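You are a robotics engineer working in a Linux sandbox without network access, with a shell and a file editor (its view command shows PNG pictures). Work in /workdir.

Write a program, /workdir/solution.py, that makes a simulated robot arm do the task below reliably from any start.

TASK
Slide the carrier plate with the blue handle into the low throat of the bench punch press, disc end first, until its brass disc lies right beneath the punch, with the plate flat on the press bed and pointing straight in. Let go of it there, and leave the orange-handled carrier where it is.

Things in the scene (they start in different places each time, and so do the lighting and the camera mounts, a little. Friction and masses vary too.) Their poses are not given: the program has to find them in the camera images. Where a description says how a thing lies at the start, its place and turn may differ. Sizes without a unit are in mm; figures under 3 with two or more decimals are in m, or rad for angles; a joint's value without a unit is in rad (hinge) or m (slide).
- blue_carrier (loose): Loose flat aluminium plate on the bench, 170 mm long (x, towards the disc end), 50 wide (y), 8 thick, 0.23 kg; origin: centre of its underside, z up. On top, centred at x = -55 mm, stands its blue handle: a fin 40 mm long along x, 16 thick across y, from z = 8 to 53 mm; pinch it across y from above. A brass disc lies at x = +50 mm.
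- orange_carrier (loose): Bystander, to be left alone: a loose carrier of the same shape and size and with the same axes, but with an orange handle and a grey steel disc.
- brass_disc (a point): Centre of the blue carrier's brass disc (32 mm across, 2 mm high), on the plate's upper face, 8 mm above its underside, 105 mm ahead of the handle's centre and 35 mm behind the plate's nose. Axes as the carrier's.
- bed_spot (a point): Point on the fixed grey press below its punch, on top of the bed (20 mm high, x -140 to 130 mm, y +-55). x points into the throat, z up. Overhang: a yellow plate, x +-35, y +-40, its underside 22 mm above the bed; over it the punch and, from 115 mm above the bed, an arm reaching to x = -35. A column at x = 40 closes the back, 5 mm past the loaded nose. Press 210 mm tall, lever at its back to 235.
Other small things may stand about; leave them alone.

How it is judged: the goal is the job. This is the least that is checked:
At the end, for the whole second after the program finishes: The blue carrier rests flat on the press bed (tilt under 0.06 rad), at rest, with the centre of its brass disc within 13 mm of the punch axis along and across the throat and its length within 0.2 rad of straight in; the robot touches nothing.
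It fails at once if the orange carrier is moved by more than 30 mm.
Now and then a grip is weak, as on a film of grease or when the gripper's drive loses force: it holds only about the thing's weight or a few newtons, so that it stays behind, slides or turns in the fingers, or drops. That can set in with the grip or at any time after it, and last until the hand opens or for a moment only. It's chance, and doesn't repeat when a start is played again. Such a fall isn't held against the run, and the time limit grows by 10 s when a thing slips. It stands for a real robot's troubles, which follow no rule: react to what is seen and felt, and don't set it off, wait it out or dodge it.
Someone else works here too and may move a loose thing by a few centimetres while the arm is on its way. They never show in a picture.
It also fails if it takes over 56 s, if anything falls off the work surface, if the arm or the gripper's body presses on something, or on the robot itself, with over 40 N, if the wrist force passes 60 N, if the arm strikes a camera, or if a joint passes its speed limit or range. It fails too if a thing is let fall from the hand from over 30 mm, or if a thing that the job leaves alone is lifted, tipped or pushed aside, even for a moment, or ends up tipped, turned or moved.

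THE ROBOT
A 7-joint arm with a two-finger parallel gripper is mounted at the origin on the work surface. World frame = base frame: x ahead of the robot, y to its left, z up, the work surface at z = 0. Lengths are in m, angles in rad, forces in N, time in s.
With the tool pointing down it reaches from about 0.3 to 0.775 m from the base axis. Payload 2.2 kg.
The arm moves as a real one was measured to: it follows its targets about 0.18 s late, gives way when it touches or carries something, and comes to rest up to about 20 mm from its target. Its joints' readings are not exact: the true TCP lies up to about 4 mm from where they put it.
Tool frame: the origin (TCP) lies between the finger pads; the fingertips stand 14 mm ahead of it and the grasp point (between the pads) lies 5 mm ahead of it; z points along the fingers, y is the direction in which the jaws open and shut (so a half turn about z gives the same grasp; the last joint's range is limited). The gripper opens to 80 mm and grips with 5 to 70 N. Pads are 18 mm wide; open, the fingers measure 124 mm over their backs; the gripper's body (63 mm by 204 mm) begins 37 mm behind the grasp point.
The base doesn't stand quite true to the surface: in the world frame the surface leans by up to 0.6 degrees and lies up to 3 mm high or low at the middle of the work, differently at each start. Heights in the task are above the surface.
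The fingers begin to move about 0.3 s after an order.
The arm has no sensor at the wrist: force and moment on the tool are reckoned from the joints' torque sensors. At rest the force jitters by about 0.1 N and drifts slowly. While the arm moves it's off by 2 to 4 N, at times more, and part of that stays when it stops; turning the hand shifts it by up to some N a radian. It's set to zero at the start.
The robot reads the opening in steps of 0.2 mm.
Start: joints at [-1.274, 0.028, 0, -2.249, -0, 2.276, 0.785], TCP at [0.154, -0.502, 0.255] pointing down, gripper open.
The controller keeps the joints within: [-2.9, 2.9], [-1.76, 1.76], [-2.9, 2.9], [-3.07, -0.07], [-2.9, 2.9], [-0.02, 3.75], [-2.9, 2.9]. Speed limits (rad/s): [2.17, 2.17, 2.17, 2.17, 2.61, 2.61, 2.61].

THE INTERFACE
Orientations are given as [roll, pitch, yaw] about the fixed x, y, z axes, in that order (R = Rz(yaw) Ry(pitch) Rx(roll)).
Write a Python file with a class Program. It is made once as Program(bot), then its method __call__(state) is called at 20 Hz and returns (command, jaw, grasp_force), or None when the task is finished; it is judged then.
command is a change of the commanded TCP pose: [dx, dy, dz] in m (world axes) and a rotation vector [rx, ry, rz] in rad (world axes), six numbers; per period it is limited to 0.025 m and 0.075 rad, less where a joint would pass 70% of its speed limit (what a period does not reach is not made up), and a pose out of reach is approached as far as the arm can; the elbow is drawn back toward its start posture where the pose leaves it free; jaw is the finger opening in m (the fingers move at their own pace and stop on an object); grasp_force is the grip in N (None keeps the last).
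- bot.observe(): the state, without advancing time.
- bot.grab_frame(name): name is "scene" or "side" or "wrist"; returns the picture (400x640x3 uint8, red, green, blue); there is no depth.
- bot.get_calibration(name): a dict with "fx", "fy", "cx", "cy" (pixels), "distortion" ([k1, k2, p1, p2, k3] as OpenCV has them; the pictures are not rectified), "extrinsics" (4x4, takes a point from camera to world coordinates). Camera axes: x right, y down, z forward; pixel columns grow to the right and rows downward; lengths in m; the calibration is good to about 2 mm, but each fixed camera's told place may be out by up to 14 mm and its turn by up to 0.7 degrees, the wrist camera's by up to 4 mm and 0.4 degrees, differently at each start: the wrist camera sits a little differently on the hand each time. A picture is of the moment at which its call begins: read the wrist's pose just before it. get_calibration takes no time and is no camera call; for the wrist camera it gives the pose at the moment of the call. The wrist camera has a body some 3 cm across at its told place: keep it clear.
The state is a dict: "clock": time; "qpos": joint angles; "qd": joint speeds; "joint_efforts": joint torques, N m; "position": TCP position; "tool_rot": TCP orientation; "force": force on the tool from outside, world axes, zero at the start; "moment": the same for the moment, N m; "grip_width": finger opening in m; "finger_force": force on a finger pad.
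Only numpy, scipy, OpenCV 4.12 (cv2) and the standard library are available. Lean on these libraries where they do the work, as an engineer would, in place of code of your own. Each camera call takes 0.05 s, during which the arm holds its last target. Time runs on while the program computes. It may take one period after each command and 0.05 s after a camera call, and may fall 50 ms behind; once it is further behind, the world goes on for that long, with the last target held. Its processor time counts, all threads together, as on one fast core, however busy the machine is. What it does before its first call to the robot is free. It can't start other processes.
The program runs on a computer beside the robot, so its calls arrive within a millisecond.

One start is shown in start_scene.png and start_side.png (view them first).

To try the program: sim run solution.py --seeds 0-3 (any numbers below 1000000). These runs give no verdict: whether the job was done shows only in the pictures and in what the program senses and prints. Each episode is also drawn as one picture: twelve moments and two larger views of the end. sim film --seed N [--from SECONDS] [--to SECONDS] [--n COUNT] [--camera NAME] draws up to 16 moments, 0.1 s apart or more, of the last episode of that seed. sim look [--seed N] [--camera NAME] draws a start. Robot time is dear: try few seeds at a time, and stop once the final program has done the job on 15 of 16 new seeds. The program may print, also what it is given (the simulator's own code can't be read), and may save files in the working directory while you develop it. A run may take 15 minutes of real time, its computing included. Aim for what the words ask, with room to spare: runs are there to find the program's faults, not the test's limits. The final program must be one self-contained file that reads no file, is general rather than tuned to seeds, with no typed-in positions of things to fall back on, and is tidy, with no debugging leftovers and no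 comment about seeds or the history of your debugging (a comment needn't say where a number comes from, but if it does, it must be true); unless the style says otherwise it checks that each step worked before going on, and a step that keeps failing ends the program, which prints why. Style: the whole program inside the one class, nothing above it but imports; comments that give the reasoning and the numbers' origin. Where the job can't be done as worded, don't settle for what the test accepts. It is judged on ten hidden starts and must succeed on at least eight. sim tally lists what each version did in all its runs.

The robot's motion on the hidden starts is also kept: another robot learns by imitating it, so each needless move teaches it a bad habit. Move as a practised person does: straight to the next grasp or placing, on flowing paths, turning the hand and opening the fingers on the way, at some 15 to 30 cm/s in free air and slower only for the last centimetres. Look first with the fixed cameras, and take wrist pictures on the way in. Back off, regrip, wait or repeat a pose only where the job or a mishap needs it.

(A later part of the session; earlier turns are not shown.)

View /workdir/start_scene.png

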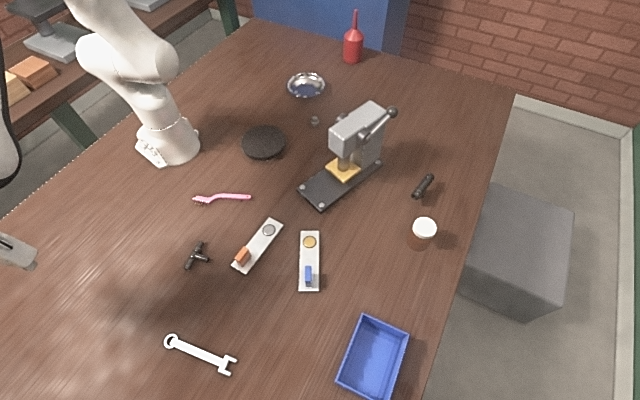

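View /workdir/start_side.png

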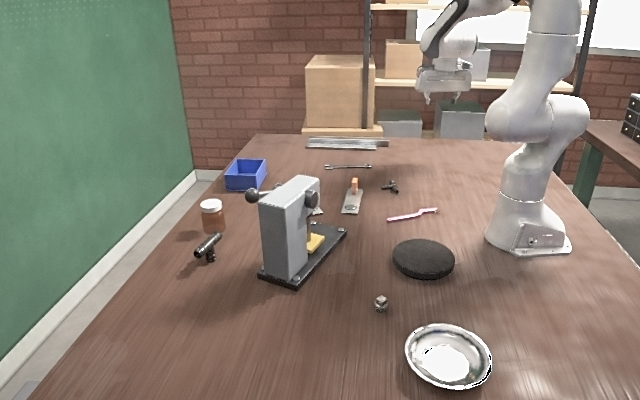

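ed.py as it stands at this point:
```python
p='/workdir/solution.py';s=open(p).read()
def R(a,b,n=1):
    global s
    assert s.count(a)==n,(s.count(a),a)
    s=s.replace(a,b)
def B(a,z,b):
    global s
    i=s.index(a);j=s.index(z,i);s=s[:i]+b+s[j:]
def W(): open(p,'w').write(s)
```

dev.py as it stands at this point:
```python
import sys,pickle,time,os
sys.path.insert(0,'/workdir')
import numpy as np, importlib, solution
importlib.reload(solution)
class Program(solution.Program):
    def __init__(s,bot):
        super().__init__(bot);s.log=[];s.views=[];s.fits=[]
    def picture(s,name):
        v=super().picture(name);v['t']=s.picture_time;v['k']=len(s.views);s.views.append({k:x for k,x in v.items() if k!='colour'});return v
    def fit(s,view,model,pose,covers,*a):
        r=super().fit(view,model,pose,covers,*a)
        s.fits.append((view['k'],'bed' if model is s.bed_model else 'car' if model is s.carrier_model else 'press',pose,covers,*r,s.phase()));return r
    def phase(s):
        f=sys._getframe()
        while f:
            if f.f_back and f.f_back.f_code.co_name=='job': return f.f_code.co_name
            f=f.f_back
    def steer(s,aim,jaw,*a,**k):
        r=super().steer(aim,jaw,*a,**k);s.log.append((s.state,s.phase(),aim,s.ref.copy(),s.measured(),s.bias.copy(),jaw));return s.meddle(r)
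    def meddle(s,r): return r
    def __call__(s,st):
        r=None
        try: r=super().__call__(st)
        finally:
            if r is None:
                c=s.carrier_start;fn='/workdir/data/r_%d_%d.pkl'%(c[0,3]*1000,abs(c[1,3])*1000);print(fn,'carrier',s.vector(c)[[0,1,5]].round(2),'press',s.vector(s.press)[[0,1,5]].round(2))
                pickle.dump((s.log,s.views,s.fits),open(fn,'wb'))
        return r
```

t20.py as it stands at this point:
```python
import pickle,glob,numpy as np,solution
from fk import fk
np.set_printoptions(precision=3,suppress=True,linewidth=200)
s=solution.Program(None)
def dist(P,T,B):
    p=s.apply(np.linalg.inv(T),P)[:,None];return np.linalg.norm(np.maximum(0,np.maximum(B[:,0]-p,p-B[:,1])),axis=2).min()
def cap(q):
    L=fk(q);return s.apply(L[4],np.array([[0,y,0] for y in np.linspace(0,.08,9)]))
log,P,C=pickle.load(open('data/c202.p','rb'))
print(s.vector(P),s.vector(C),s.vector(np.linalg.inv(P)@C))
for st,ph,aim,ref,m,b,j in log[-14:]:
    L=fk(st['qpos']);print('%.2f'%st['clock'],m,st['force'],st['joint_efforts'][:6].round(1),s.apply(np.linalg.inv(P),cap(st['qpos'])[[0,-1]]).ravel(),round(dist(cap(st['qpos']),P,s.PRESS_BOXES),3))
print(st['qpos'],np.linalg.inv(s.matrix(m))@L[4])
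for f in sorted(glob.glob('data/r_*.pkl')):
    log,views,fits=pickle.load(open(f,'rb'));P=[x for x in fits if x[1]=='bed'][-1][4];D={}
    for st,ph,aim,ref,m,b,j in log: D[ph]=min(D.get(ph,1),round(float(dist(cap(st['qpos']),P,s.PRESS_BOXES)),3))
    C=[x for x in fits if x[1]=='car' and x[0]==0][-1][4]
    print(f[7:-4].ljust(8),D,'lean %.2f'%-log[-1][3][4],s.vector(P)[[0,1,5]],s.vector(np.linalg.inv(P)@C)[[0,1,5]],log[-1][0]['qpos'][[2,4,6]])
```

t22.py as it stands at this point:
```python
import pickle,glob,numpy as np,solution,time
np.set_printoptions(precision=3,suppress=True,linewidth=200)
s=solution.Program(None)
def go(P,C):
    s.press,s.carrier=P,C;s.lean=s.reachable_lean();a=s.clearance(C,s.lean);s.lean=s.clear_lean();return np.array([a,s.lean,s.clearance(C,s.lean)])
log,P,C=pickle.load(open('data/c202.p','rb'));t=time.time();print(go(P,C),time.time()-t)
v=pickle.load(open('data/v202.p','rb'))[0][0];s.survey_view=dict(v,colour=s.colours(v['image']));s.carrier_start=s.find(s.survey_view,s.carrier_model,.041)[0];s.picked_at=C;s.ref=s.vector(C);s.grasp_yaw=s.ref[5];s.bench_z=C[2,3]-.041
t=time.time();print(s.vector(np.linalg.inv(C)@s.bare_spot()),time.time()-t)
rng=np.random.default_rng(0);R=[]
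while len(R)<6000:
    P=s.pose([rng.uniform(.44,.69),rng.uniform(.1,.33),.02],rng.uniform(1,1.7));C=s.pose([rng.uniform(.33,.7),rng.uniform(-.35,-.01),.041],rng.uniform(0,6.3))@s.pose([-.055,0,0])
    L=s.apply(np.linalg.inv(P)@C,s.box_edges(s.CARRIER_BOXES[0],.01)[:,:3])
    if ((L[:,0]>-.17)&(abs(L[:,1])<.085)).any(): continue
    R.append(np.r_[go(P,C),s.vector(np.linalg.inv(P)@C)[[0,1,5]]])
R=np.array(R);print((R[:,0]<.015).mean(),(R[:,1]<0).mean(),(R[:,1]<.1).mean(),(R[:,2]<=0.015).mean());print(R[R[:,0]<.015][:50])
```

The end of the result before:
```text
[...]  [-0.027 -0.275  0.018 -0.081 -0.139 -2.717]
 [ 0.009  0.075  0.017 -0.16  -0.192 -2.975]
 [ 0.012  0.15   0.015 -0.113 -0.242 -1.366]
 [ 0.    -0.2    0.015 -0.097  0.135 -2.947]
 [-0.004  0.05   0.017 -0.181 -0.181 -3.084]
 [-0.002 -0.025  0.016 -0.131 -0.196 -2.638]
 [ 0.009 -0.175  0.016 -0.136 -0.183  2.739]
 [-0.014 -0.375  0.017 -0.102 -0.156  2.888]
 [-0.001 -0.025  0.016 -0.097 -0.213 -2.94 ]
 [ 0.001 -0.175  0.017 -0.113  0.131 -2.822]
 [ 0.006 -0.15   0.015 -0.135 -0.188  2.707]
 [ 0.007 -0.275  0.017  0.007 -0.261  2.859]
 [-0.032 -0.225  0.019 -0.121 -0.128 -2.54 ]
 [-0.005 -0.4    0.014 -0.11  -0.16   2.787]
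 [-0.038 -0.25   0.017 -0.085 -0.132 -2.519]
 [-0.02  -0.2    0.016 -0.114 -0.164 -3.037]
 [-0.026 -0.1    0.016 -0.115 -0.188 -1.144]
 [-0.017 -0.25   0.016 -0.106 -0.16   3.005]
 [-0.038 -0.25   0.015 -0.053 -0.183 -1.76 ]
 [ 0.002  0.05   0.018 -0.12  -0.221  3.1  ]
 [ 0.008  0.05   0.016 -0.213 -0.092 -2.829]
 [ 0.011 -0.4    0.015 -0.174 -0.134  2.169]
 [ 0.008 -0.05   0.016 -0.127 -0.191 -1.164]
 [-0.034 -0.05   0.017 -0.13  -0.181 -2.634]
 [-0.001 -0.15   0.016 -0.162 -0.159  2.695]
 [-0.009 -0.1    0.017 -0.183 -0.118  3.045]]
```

```bash
cd /workdir && cat > t24.py <<'E'
import pickle,numpy as np,solution,cv2
s=solution.Program(None);log,P,C=pickle.load(open('data/c202.p','rb'))
v=pickle.load(open('data/v202.p','rb'))[0][0];view=dict(v,colour=s.colours(v['image']));s.press=P
background = s.colours(cv2.medianBlur(view["image"], 61))
taken = (np.linalg.norm(view["colour"] - background, axis=2) > 0.25).astype(np.uint8)
taken = cv2.morphologyEx(taken, cv2.MORPH_OPEN, np.ones((2, 2)))
o=v['image'][...,::-1].copy();o[taken>0]=o[taken>0]//2+np.uint8([0,127,0])
fp=s.grid(x=(0.11, 45), y=(0.05, 2))[:, :3] - s.PINCH
for x in (.06,.09,.12,.15): print(x,[round(s.clearance(C@s.pose([x,y,0]),.2),3) for y in (-.03,0,.03,.06)])
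for u in s.project(view,s.apply(C@s.pose([.105,0,0]),fp)).astype(int): cv2.circle(o,tuple(u.tolist()),0,(0,0,255),-1)
cv2.imwrite('m.png',cv2.resize(o,None,fx=2.5,fy=2.5,interpolation=cv2.INTER_NEAREST))
E
python3 t24.py
```

View /workdir/m.png

```text
0.06 [np.float64(-0.026), np.float64(-0.026), np.float64(-0.027), np.float64(-0.014)]
0.09 [np.float64(-0.012), np.float64(-0.013), np.float64(-0.014), np.float64(-0.003)]
0.12 [np.float64(0.009), np.float64(0.008), np.float64(0.007), np.float64(0.016)]
0.15 [np.float64(0.032), np.float64(0.031), np.float64(0.031), np.float64(0.039)]
```

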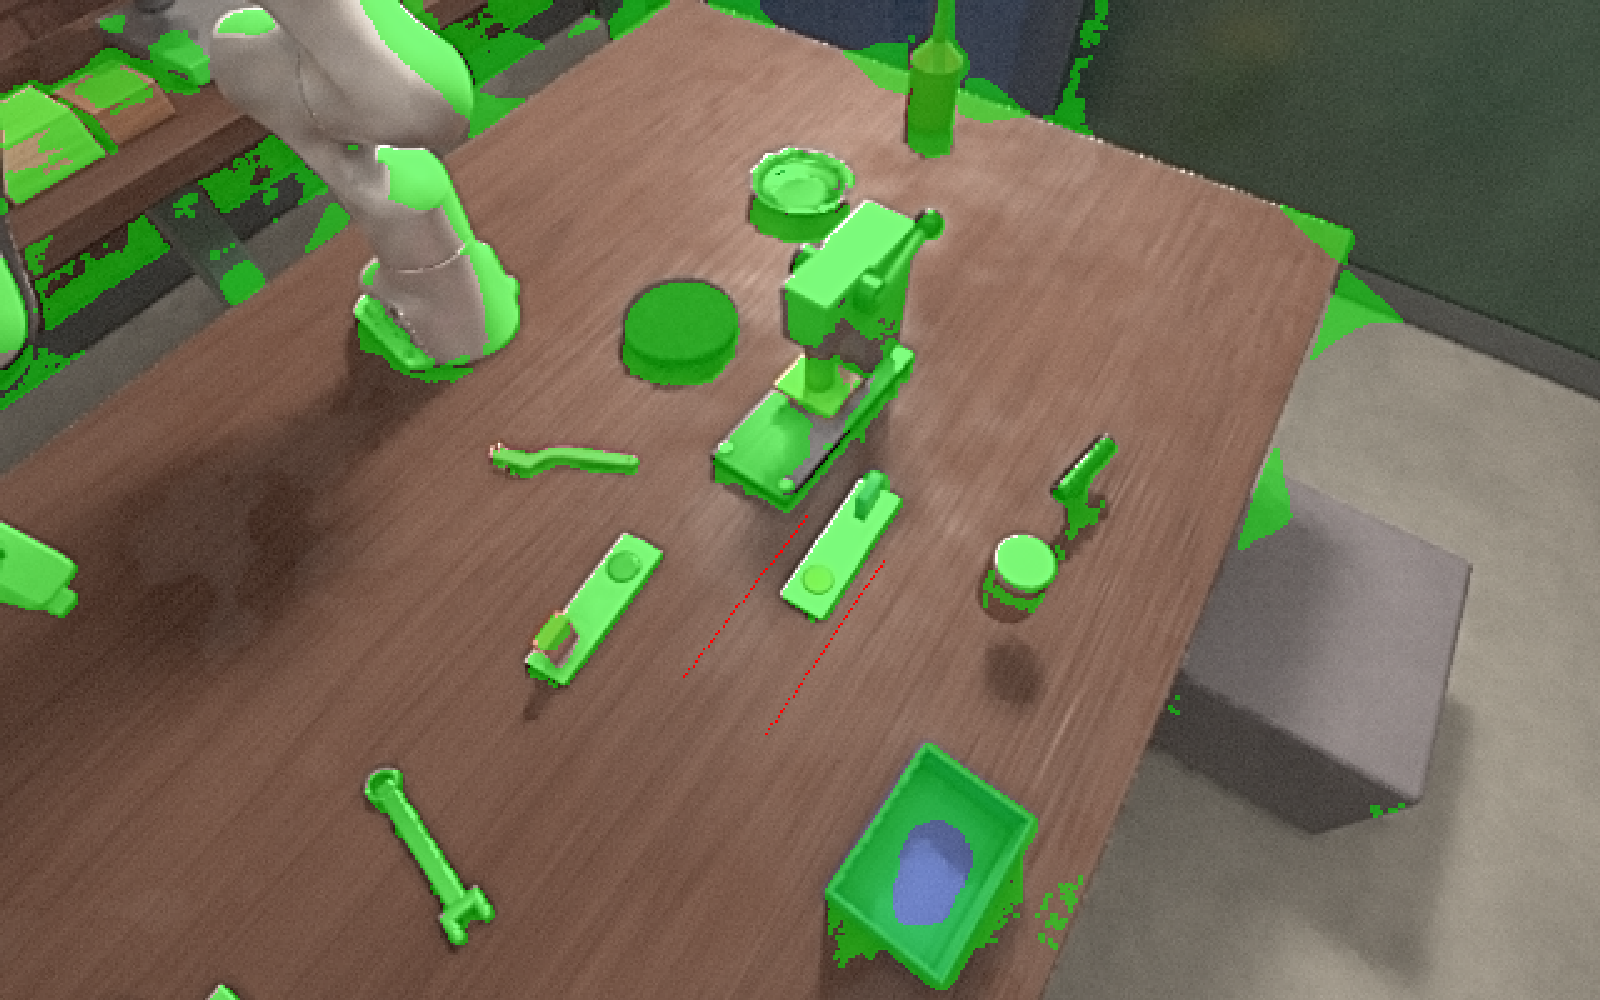

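```bash
cd /workdir && cat > e7.py <<'E'
from ed import *
R("self.grid(x=(0.12, 17), y=(0.12, 17))","self.grid(x=(0.22, 23), y=(0.22, 23))")
R("""        if self.clearance(self.picked_at, self.lean) < self.room or self.lean < 0:
            back_cost = np.inf   # too near the press for the usual grip
""","""        if self.clearance(self.picked_at, max(self.lean, 0.0)) < self.room:
            back_cost = np.inf   # it lay too near the press
""")
W()
E
python3 e7.py; cat > l0.py <<'E'
import sys;sys.path.insert(0,'/workdir')
import dev
class Program(dev.Program):
    def reachable_lean(s): return 0.0
E
sim run dev.py --seeds 202; sim run l0.py --seeds 112
```

```text
seed 202: ran (16.97 s, 0.28 s of it while the program computed)
  peaks (forces smoothed over 0.04 s; joint_speed as a share of its limit): {'wrist_N': 4.08, 'joint_speed': 0.39}
  printed:
      4.8 s  setting the carrier down to take a new grip
     15.6 s  disc +0.8 mm along and -3.3 mm across from the punch, turned -0.006 rad
    /workdir/data/r_594_26.pkl carrier [ 0.59  0.03 -1.55] press [0.47 0.14 1.49]
seed 202 drawn, picture: /workdir/pics/film_85_202.png
1 run
seed 112: ran (11.65 s, 0.15 s of it while the program computed)
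  peaks (forces smoothed over 0.04 s; joint_speed as a share of its limit): {'wrist_N': 6.06, 'joint_speed': 0.64}
  printed:
     10.3 s  disc +2.3 mm along and -2.4 mm across from the punch, turned -0.010 rad
    /workdir/data/r_490_187.pkl carrier [ 0.49 -0.19  1.93] press [0.45 0.32 0.99]
seed 112 drawn, picture: /workdir/pics/film_86_112.png
1 run
```

View /workdir/pics/film_85_202.png

```bash
cd /workdir && python3 show.py 594_26 l 2.5 10; python3 t20.py | tail -28 | grep -E "594_26|490_187"
```

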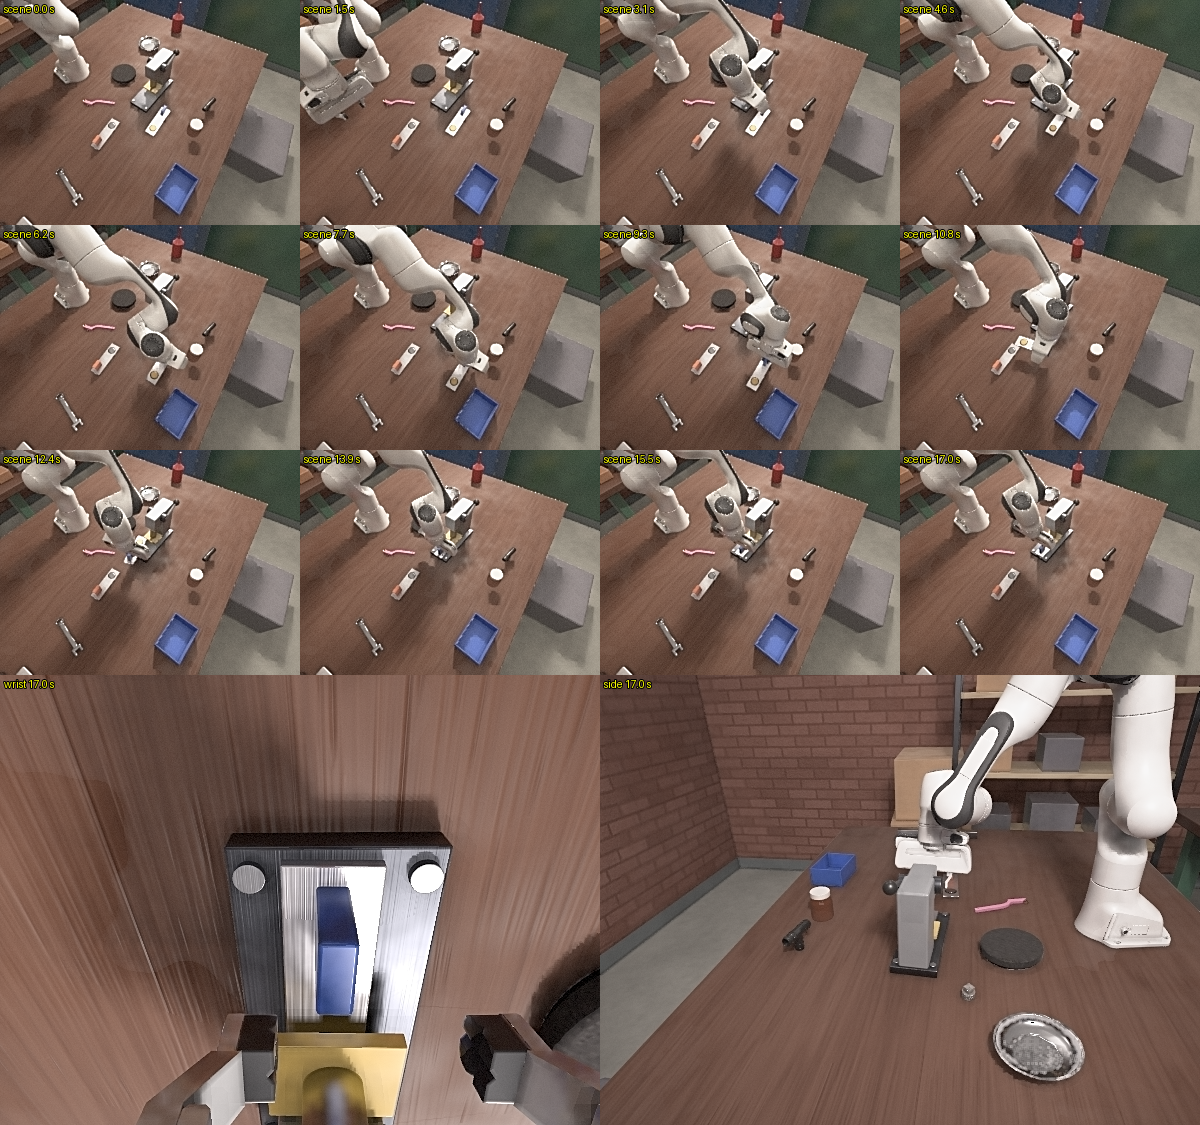

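```text
2.60 grasp [529 -52 164   0  25 431] aim [ 66  79 -10   0   5  43] err [-37 -42  19   0  -3 -23] bias [ 6 -3 -1  0  1  0] F [-1 -5 -2] 56 0 [ 0.22  0.36  2.56 -0.67]
2.80 grasp [551 -23 148   0  30 445] aim [ 41  55 -11   0   8  26] err [-31 -39  19   1  -5 -20] bias [ 7 -2  0  0  2  1] F [-3 -3 -1] 56 0 [ 0.24  0.36  2.56 -0.78]
3.00 grasp [568   0 135   0  34 455] aim [24 33 -7  0  6 15] err [-26 -33  17   0  -6 -15] bias [ 8 -1  0 -1  2  1] F [-3 -3 -1] 56 0 [ 0.28  0.37  2.54 -0.9 ]
3.20 grasp [580  18 121   0  37 464] aim [ 11  15 -13   0   3   7] err [-19 -25  17   0  -5 -11] bias [9 0 0 0 2 1] F [-3 -5 -2] 56 0 [ 0.3   0.38  2.51 -0.99]
3.35 grasp [587  26 102   0  39 468] aim [  5   6 -43   0   1   3] err [-13 -20  26   0  -4  -8] bias [9 1 1 0 2 1] F [-1 -5  0] 56 0 [ 0.32  0.38  2.49 -1.04]
3.55 grasp [590  32  75   0  40 470] aim [  1   1 -40   0   0   0] err [ -7 -11  34   0  -2  -4] bias [9 2 1 0 2 2] F [-1 -5  0] 56 0 [ 0.33  0.38  2.49 -1.1 ]
3.75 grasp [591  34  53   0  40 471] aim [  0   0 -19   0   0   0] err [-4 -3 29 -2  0 -1] bias [10  2  0  1  2  2] F [-1 -4 -1] 56 0 [ 0.33  0.38  2.49 -1.14]
3.95 grasp [592  34  39   0  40 471] aim [ 0  0 -5  0  0  0] err [-1 -2 18 -1  1  0] bias [10  2  1  2  1  2] F [-2 -5  0] 56 0 [ 0.33  0.38  2.53 -1.17]
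4.10 grasp [592  35  36   0  40 471] aim [ 0  0 -1  0  0  0] err [ 0 -1  8 -1  1  0] bias [9 2 2 2 1 2] F [-2 -4  0] 56 0 [ 0.33  0.38  2.56 -1.18]
4.25 grasp [592  35  35   0  40 471] aim [0 0 0 0 0 0] err [ 0  1  2 -1  1  0] bias [9 1 2 2 1 2] F [-2 -4  1] 56 0 [ 0.33  0.38  2.57 -1.18]
4.40 grasp [592  35  34   0  40 471] aim [0 0 0 0 0 0] err [1 1 1 0 1 0] bias [9 1 1 2 1 2] F [-2 -3  1] 45 0 [ 0.33  0.38  2.57 -1.18]
4.55 grasp [592  35  34   0  40 471] aim [0 0 0 0 0 0] err [1 1 2 0 1 0] bias [8 1 0 2 1 2] F [-2 -3  1] 30 0 [ 0.33  0.38  2.58 -1.18]
4.75 recov [592  35  46   0  40 471] aim [ 0  0 61  0  0  0] err [  2   0 -10   0   1   0] bias [8 1 0 2 0 2] F [-3 -3  2] 16 60 [ 0.33  0.38  2.58 -1.18]
4.95 recov [592  35  74   0  40 471] aim [ 0  0 34  0  0  0] err [  2   0 -37   0   0   0] bias [7 1 1 2 0 2] F [-2 -3 -2] 16 60 [ 0.33  0.38  2.58 -1.18]
5.10 recov [601  20  87   0  40 471] aim [  72 -106   20    0    0   -1] err [ -4  14 -41   1   0   1] bias [ 4  1 11  1  0  1] F [-2 -4 -6] 16 60 [ 0.33  0.38  2.57 -1.18]
5.25 recov [615   1  96   0  40 470] aim [ 58 -87  11   0   0  -1] err [-13  30 -27   2   0   2] bias [ 0  2 14  0  0  0] F [-3 -3 -5] 16 60 [ 0.32  0.38  2.52 -1.18]
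5.40 recov [630 -22 104   0  40 470] aim [ 43 -64   4   0   0   0] err [-22  38 -10   2   0   2] bias [ 1  0  8  0  1 -1] F [-1 -1 -4] 16 60 [ 0.3   0.38  2.46 -1.18]
5.55 recov [643 -42 107   0  40 470] aim [ 30 -44   1   0   0   0] err [-26  36   1   1   0   0] bias [4 0 2 0 0 0] F [-1 -3 -4] 16 60 [ 0.28  0.38  2.4  -1.18]
5.70 recov [654 -58 107   0  40 470] aim [ 19 -28   0   0   0   0] err [-25  28   4   0   0  -1] bias [7 1 0 0 0 1] F [-2 -2 -3] 16 60 [ 0.26  0.37  2.35 -1.18]
5.85 recov [663 -70  99   0  40 470] aim [ 10 -15 -30   0   0   0] err [-19  23   9   0   0  -2] bias [8 1 2 0 0 2] F [-1 -3 -2] 16 60 [ 0.24  0.35  2.31 -1.18]
6.00 recov [669 -79  78   0  40 470] aim [  4  -6 -43   0   0   0] err [-12  19  24   0   0  -1] bias [ 7 -1  5  0  0  2] F [-1 -4 -3] 16 60 [ 0.23  0.34  2.28 -1.19]
6.15 recov [672 -84  61   0  40 470] aim [  1  -2 -26   0   0   0] err [-7 13 30  0  0 -1] bias [ 6 -2  6  0  0  2] F [-1 -4 -2] 16 60 [ 0.22  0.33  2.27 -1.2 ]
6.30 recov [673 -85  48   0  40 470] aim [  0  -1 -13   0   0   0] err [-4  6 25  0  0 -1] bias [ 7 -3  4  0  0  2] F [ 0 -4 -3] 16 60 [ 0.22  0.33  2.27 -1.21]
6.45 recov [673 -86  40   0  40 470] aim [ 0  0 -4  0  0  0] err [-3  3 15 -1  1 -1] bias [ 9 -3  5  1  0  2] F [-1 -3 -3] 16 60 [ 0.21  0.32  2.27 -1.22]
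6.60 recov [673 -86  37   0  40 470] aim [ 0  0 -1  0  0  0] err [-2  1  6 -2  1 -1] bias [ 9 -3  6  2 -1  3] F [-1 -3 -2] 16 60 [ 0.21  0.32  2.28 -1.23]
6.75 recov [673 -86  37   0  40 470] aim [0 0 0 0 0 0] err [ 0  0  1 -1  1  0] bias [ 9 -3  6  2 -1  3] F [-1 -3 -2] 16 60 [ 0.21  0.32  2.29 -1.23]
6.90 recov [673 -86  37   0  40 470] aim [0 0 0 0 0 0] err [ 1 -1  1 -1  1  0] bias [ 8 -2  5  2 -1  3] F [-2 -2 -2] 16 60 [ 0.21  0.32  2.29 -1.23]
7.05 recov [673 -86  37   0  40 470] aim [0 0 0 0 0 0] err [ 1 -1  1  0  0  0] bias [ 7 -2  5  2 -1  3] F [-2 -2  0] 18 0 [ 0.21  0.32  2.29 -1.23]
7.25 grasp [673 -86  33   0  32 470] aim [ -1   0  -1   0 -52   1] err [ 2 -1  5  0  9  0] bias [ 6 -1  4  2 -1  3] F [-2 -2  0] 36 0 [ 0.21  0.32  2.29 -1.23]
7.45 grasp [673 -86  32   0  16 470] aim [  0   0   0   0 -36   1] err [ 5 -5  3  2 19  2] bias [4 1 3 1 0 1] F [-1 -2  1] 54 0 [ 0.19  0.27  2.33 -1.22]
7.60 grasp [673 -86  32   0   6 470] aim [  0   0   0   0 -26   0] err [ 8 -3 -3  1 20  2] bias [ 0  3  6  0 -2  0] F [-2 -4 -1] 56 0 [ 0.14  0.21  2.38 -1.16]
7.80 grasp [673 -86  33   0  -5 471] aim [  0   0   0   0 -15   0] err [ 6  7 -8  0 15  1] bias [-3 -3 11  1 -2  0] F [-1 -5 -2] 56 0 [ 0.04  0.11  2.43 -1.01]
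8.00 grasp [673 -86  34   0 -14 471] aim [ 0  0  0  0 -6  0] err [ 4  6 -1  0 10  1] bias [-4 -6  9  1 -1 -1] F [-1 -3 -1] 56 0 [-0.05  0.01  2.46 -0.9 ]
8.15 grasp [673 -87  34   0 -18 471] aim [ 0  0  0  0 -2  0] err [2 0 3 0 8 1] bias [-3 -4  6  1 -2 -1] F [-2 -1  0] 56 0 [-0.1  -0.04  2.47 -0.85]
8.30 grasp [673 -87  34   0 -19 471] aim [ 0  0  0  0 -1  0] err [-1 -4  2  0  5  0] bias [-2  0  5  1 -2 -1] F [-3 -2 -1] 56 0 [-0.14 -0.08  2.48 -0.81]
8.45 grasp [673 -87  34   0 -20 471] aim [0 0 0 0 0 0] err [-2  0  2  0  2  0] bias [-1 -1  5  1 -2 -1] F [-3 -3 -1] 54 0 [-0.16 -0.1   2.48 -0.77]
8.60 grasp [673 -87  34   0 -20 471] aim [0 0 0 0 0 0] err [-1  3  3  0  1  0] bias [-1 -4  4  1 -2 -1] F [-2 -4 -1] 40 0 [-0.17 -0.12  2.48 -0.76]
8.75 grasp [673 -87  34   0 -20 471] aim [0 0 0 0 0 0] err [-1  1  3  0  0  0] bias [ 0 -4  3  1 -2 -1] F [-2 -3  0] 25 0 [-0.17 -0.12  2.48 -0.75]
8.95 carry [673 -87  54   0 -20 471] aim [ 0  0 57  0  0  0] err [ -1  -1 -16   0   0   0] bias [ 0 -2  2  1 -2 -1] F [-3 -2  0] 16 60 [-0.17 -0.12  2.48 -0.75]
9.15 carry [673 -87  80   0 -20 471] aim [ 0  0 31  0  0  0] err [  0  -1 -40   0   0   0] bias [ 0 -1  5  1 -2 -1] F [-2 -2 -5] 16 60 [-0.17 -0.12  2.48 -0.75]
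9.30 carry [669 -89  94   0 -20 464] aim [-225 -107   18   -1    0 -315] err [  9   1 -40   2   0   7] bias [-3 -1 14  0 -2 -1] F [-1 -1 -6] 16 60 [-0.17 -0.13  2.47 -0.75]
9.50 carry [653 -96 107   0 -20 443] aim [-212  -86    5   -1    0 -293] err [ 23   6 -19   1   0  24] bias [-6  0 13  0 -2  0] F [ 0 -3 -4] 16 60 [-0.18 -0.13  2.4  -0.72]
9.70 carry [ 637 -102  111    0  -20  421] aim [-198  -66    1   -1    0 -272] err [23  5 -1  0 -1 28] bias [-7  2  5  0 -1  0] F [-1 -2 -3] 16 60 [-0.2  -0.12  2.34 -0.57]
9.90 carry [ 621 -105  111    0  -20  400] aim [-200  -26    0   -1    0 -252] err [22  4 -3  0 -1 29] bias [-6  2  7  0 -1 -1] F [ 0 -4 -1] 16 60 [-0.23 -0.09  2.32 -0.4 ]
490_187  {'grasp': 0.345, 'carry': 0.191, 'slide_in': 0.093, 'release_and_check': 0.1} lean -0.01 [0.452 0.317 0.988] [-0.4  -0.31  0.94] [1.942 0.948 2.749]
594_26   {'grasp': 0.094, 'recover': 0.094, 'carry': 0.11, 'slide_in': 0.084, 'release_and_check': 0.079} lean 0.20 [0.474 0.139 1.491] [-0.102 -0.129 -3.039] [0.021 0.478 2.037]
```

```bash
cd /workdir && cat > e8.py <<'E'
from ed import *
R("0.35 < np.hypot(*spot[:2, 3]) < 0.68","0.35 < np.hypot(*spot[:2, 3]) < 0.64")
W()
E
python3 e8.py; python3 t22.py | head -2; sim film --seed 203 --from 4.2 --to 5.3 --n 8 --camera wrist
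```

```text
[-0.025 -0.375  0.016] 0.005841255187988281
[ 0.14 -0.06  0.    0.    0.    0.  ] 0.042122602462768555
picture: /workdir/pics/part_1_203.png
```

View /workdir/pics/part_1_203.png

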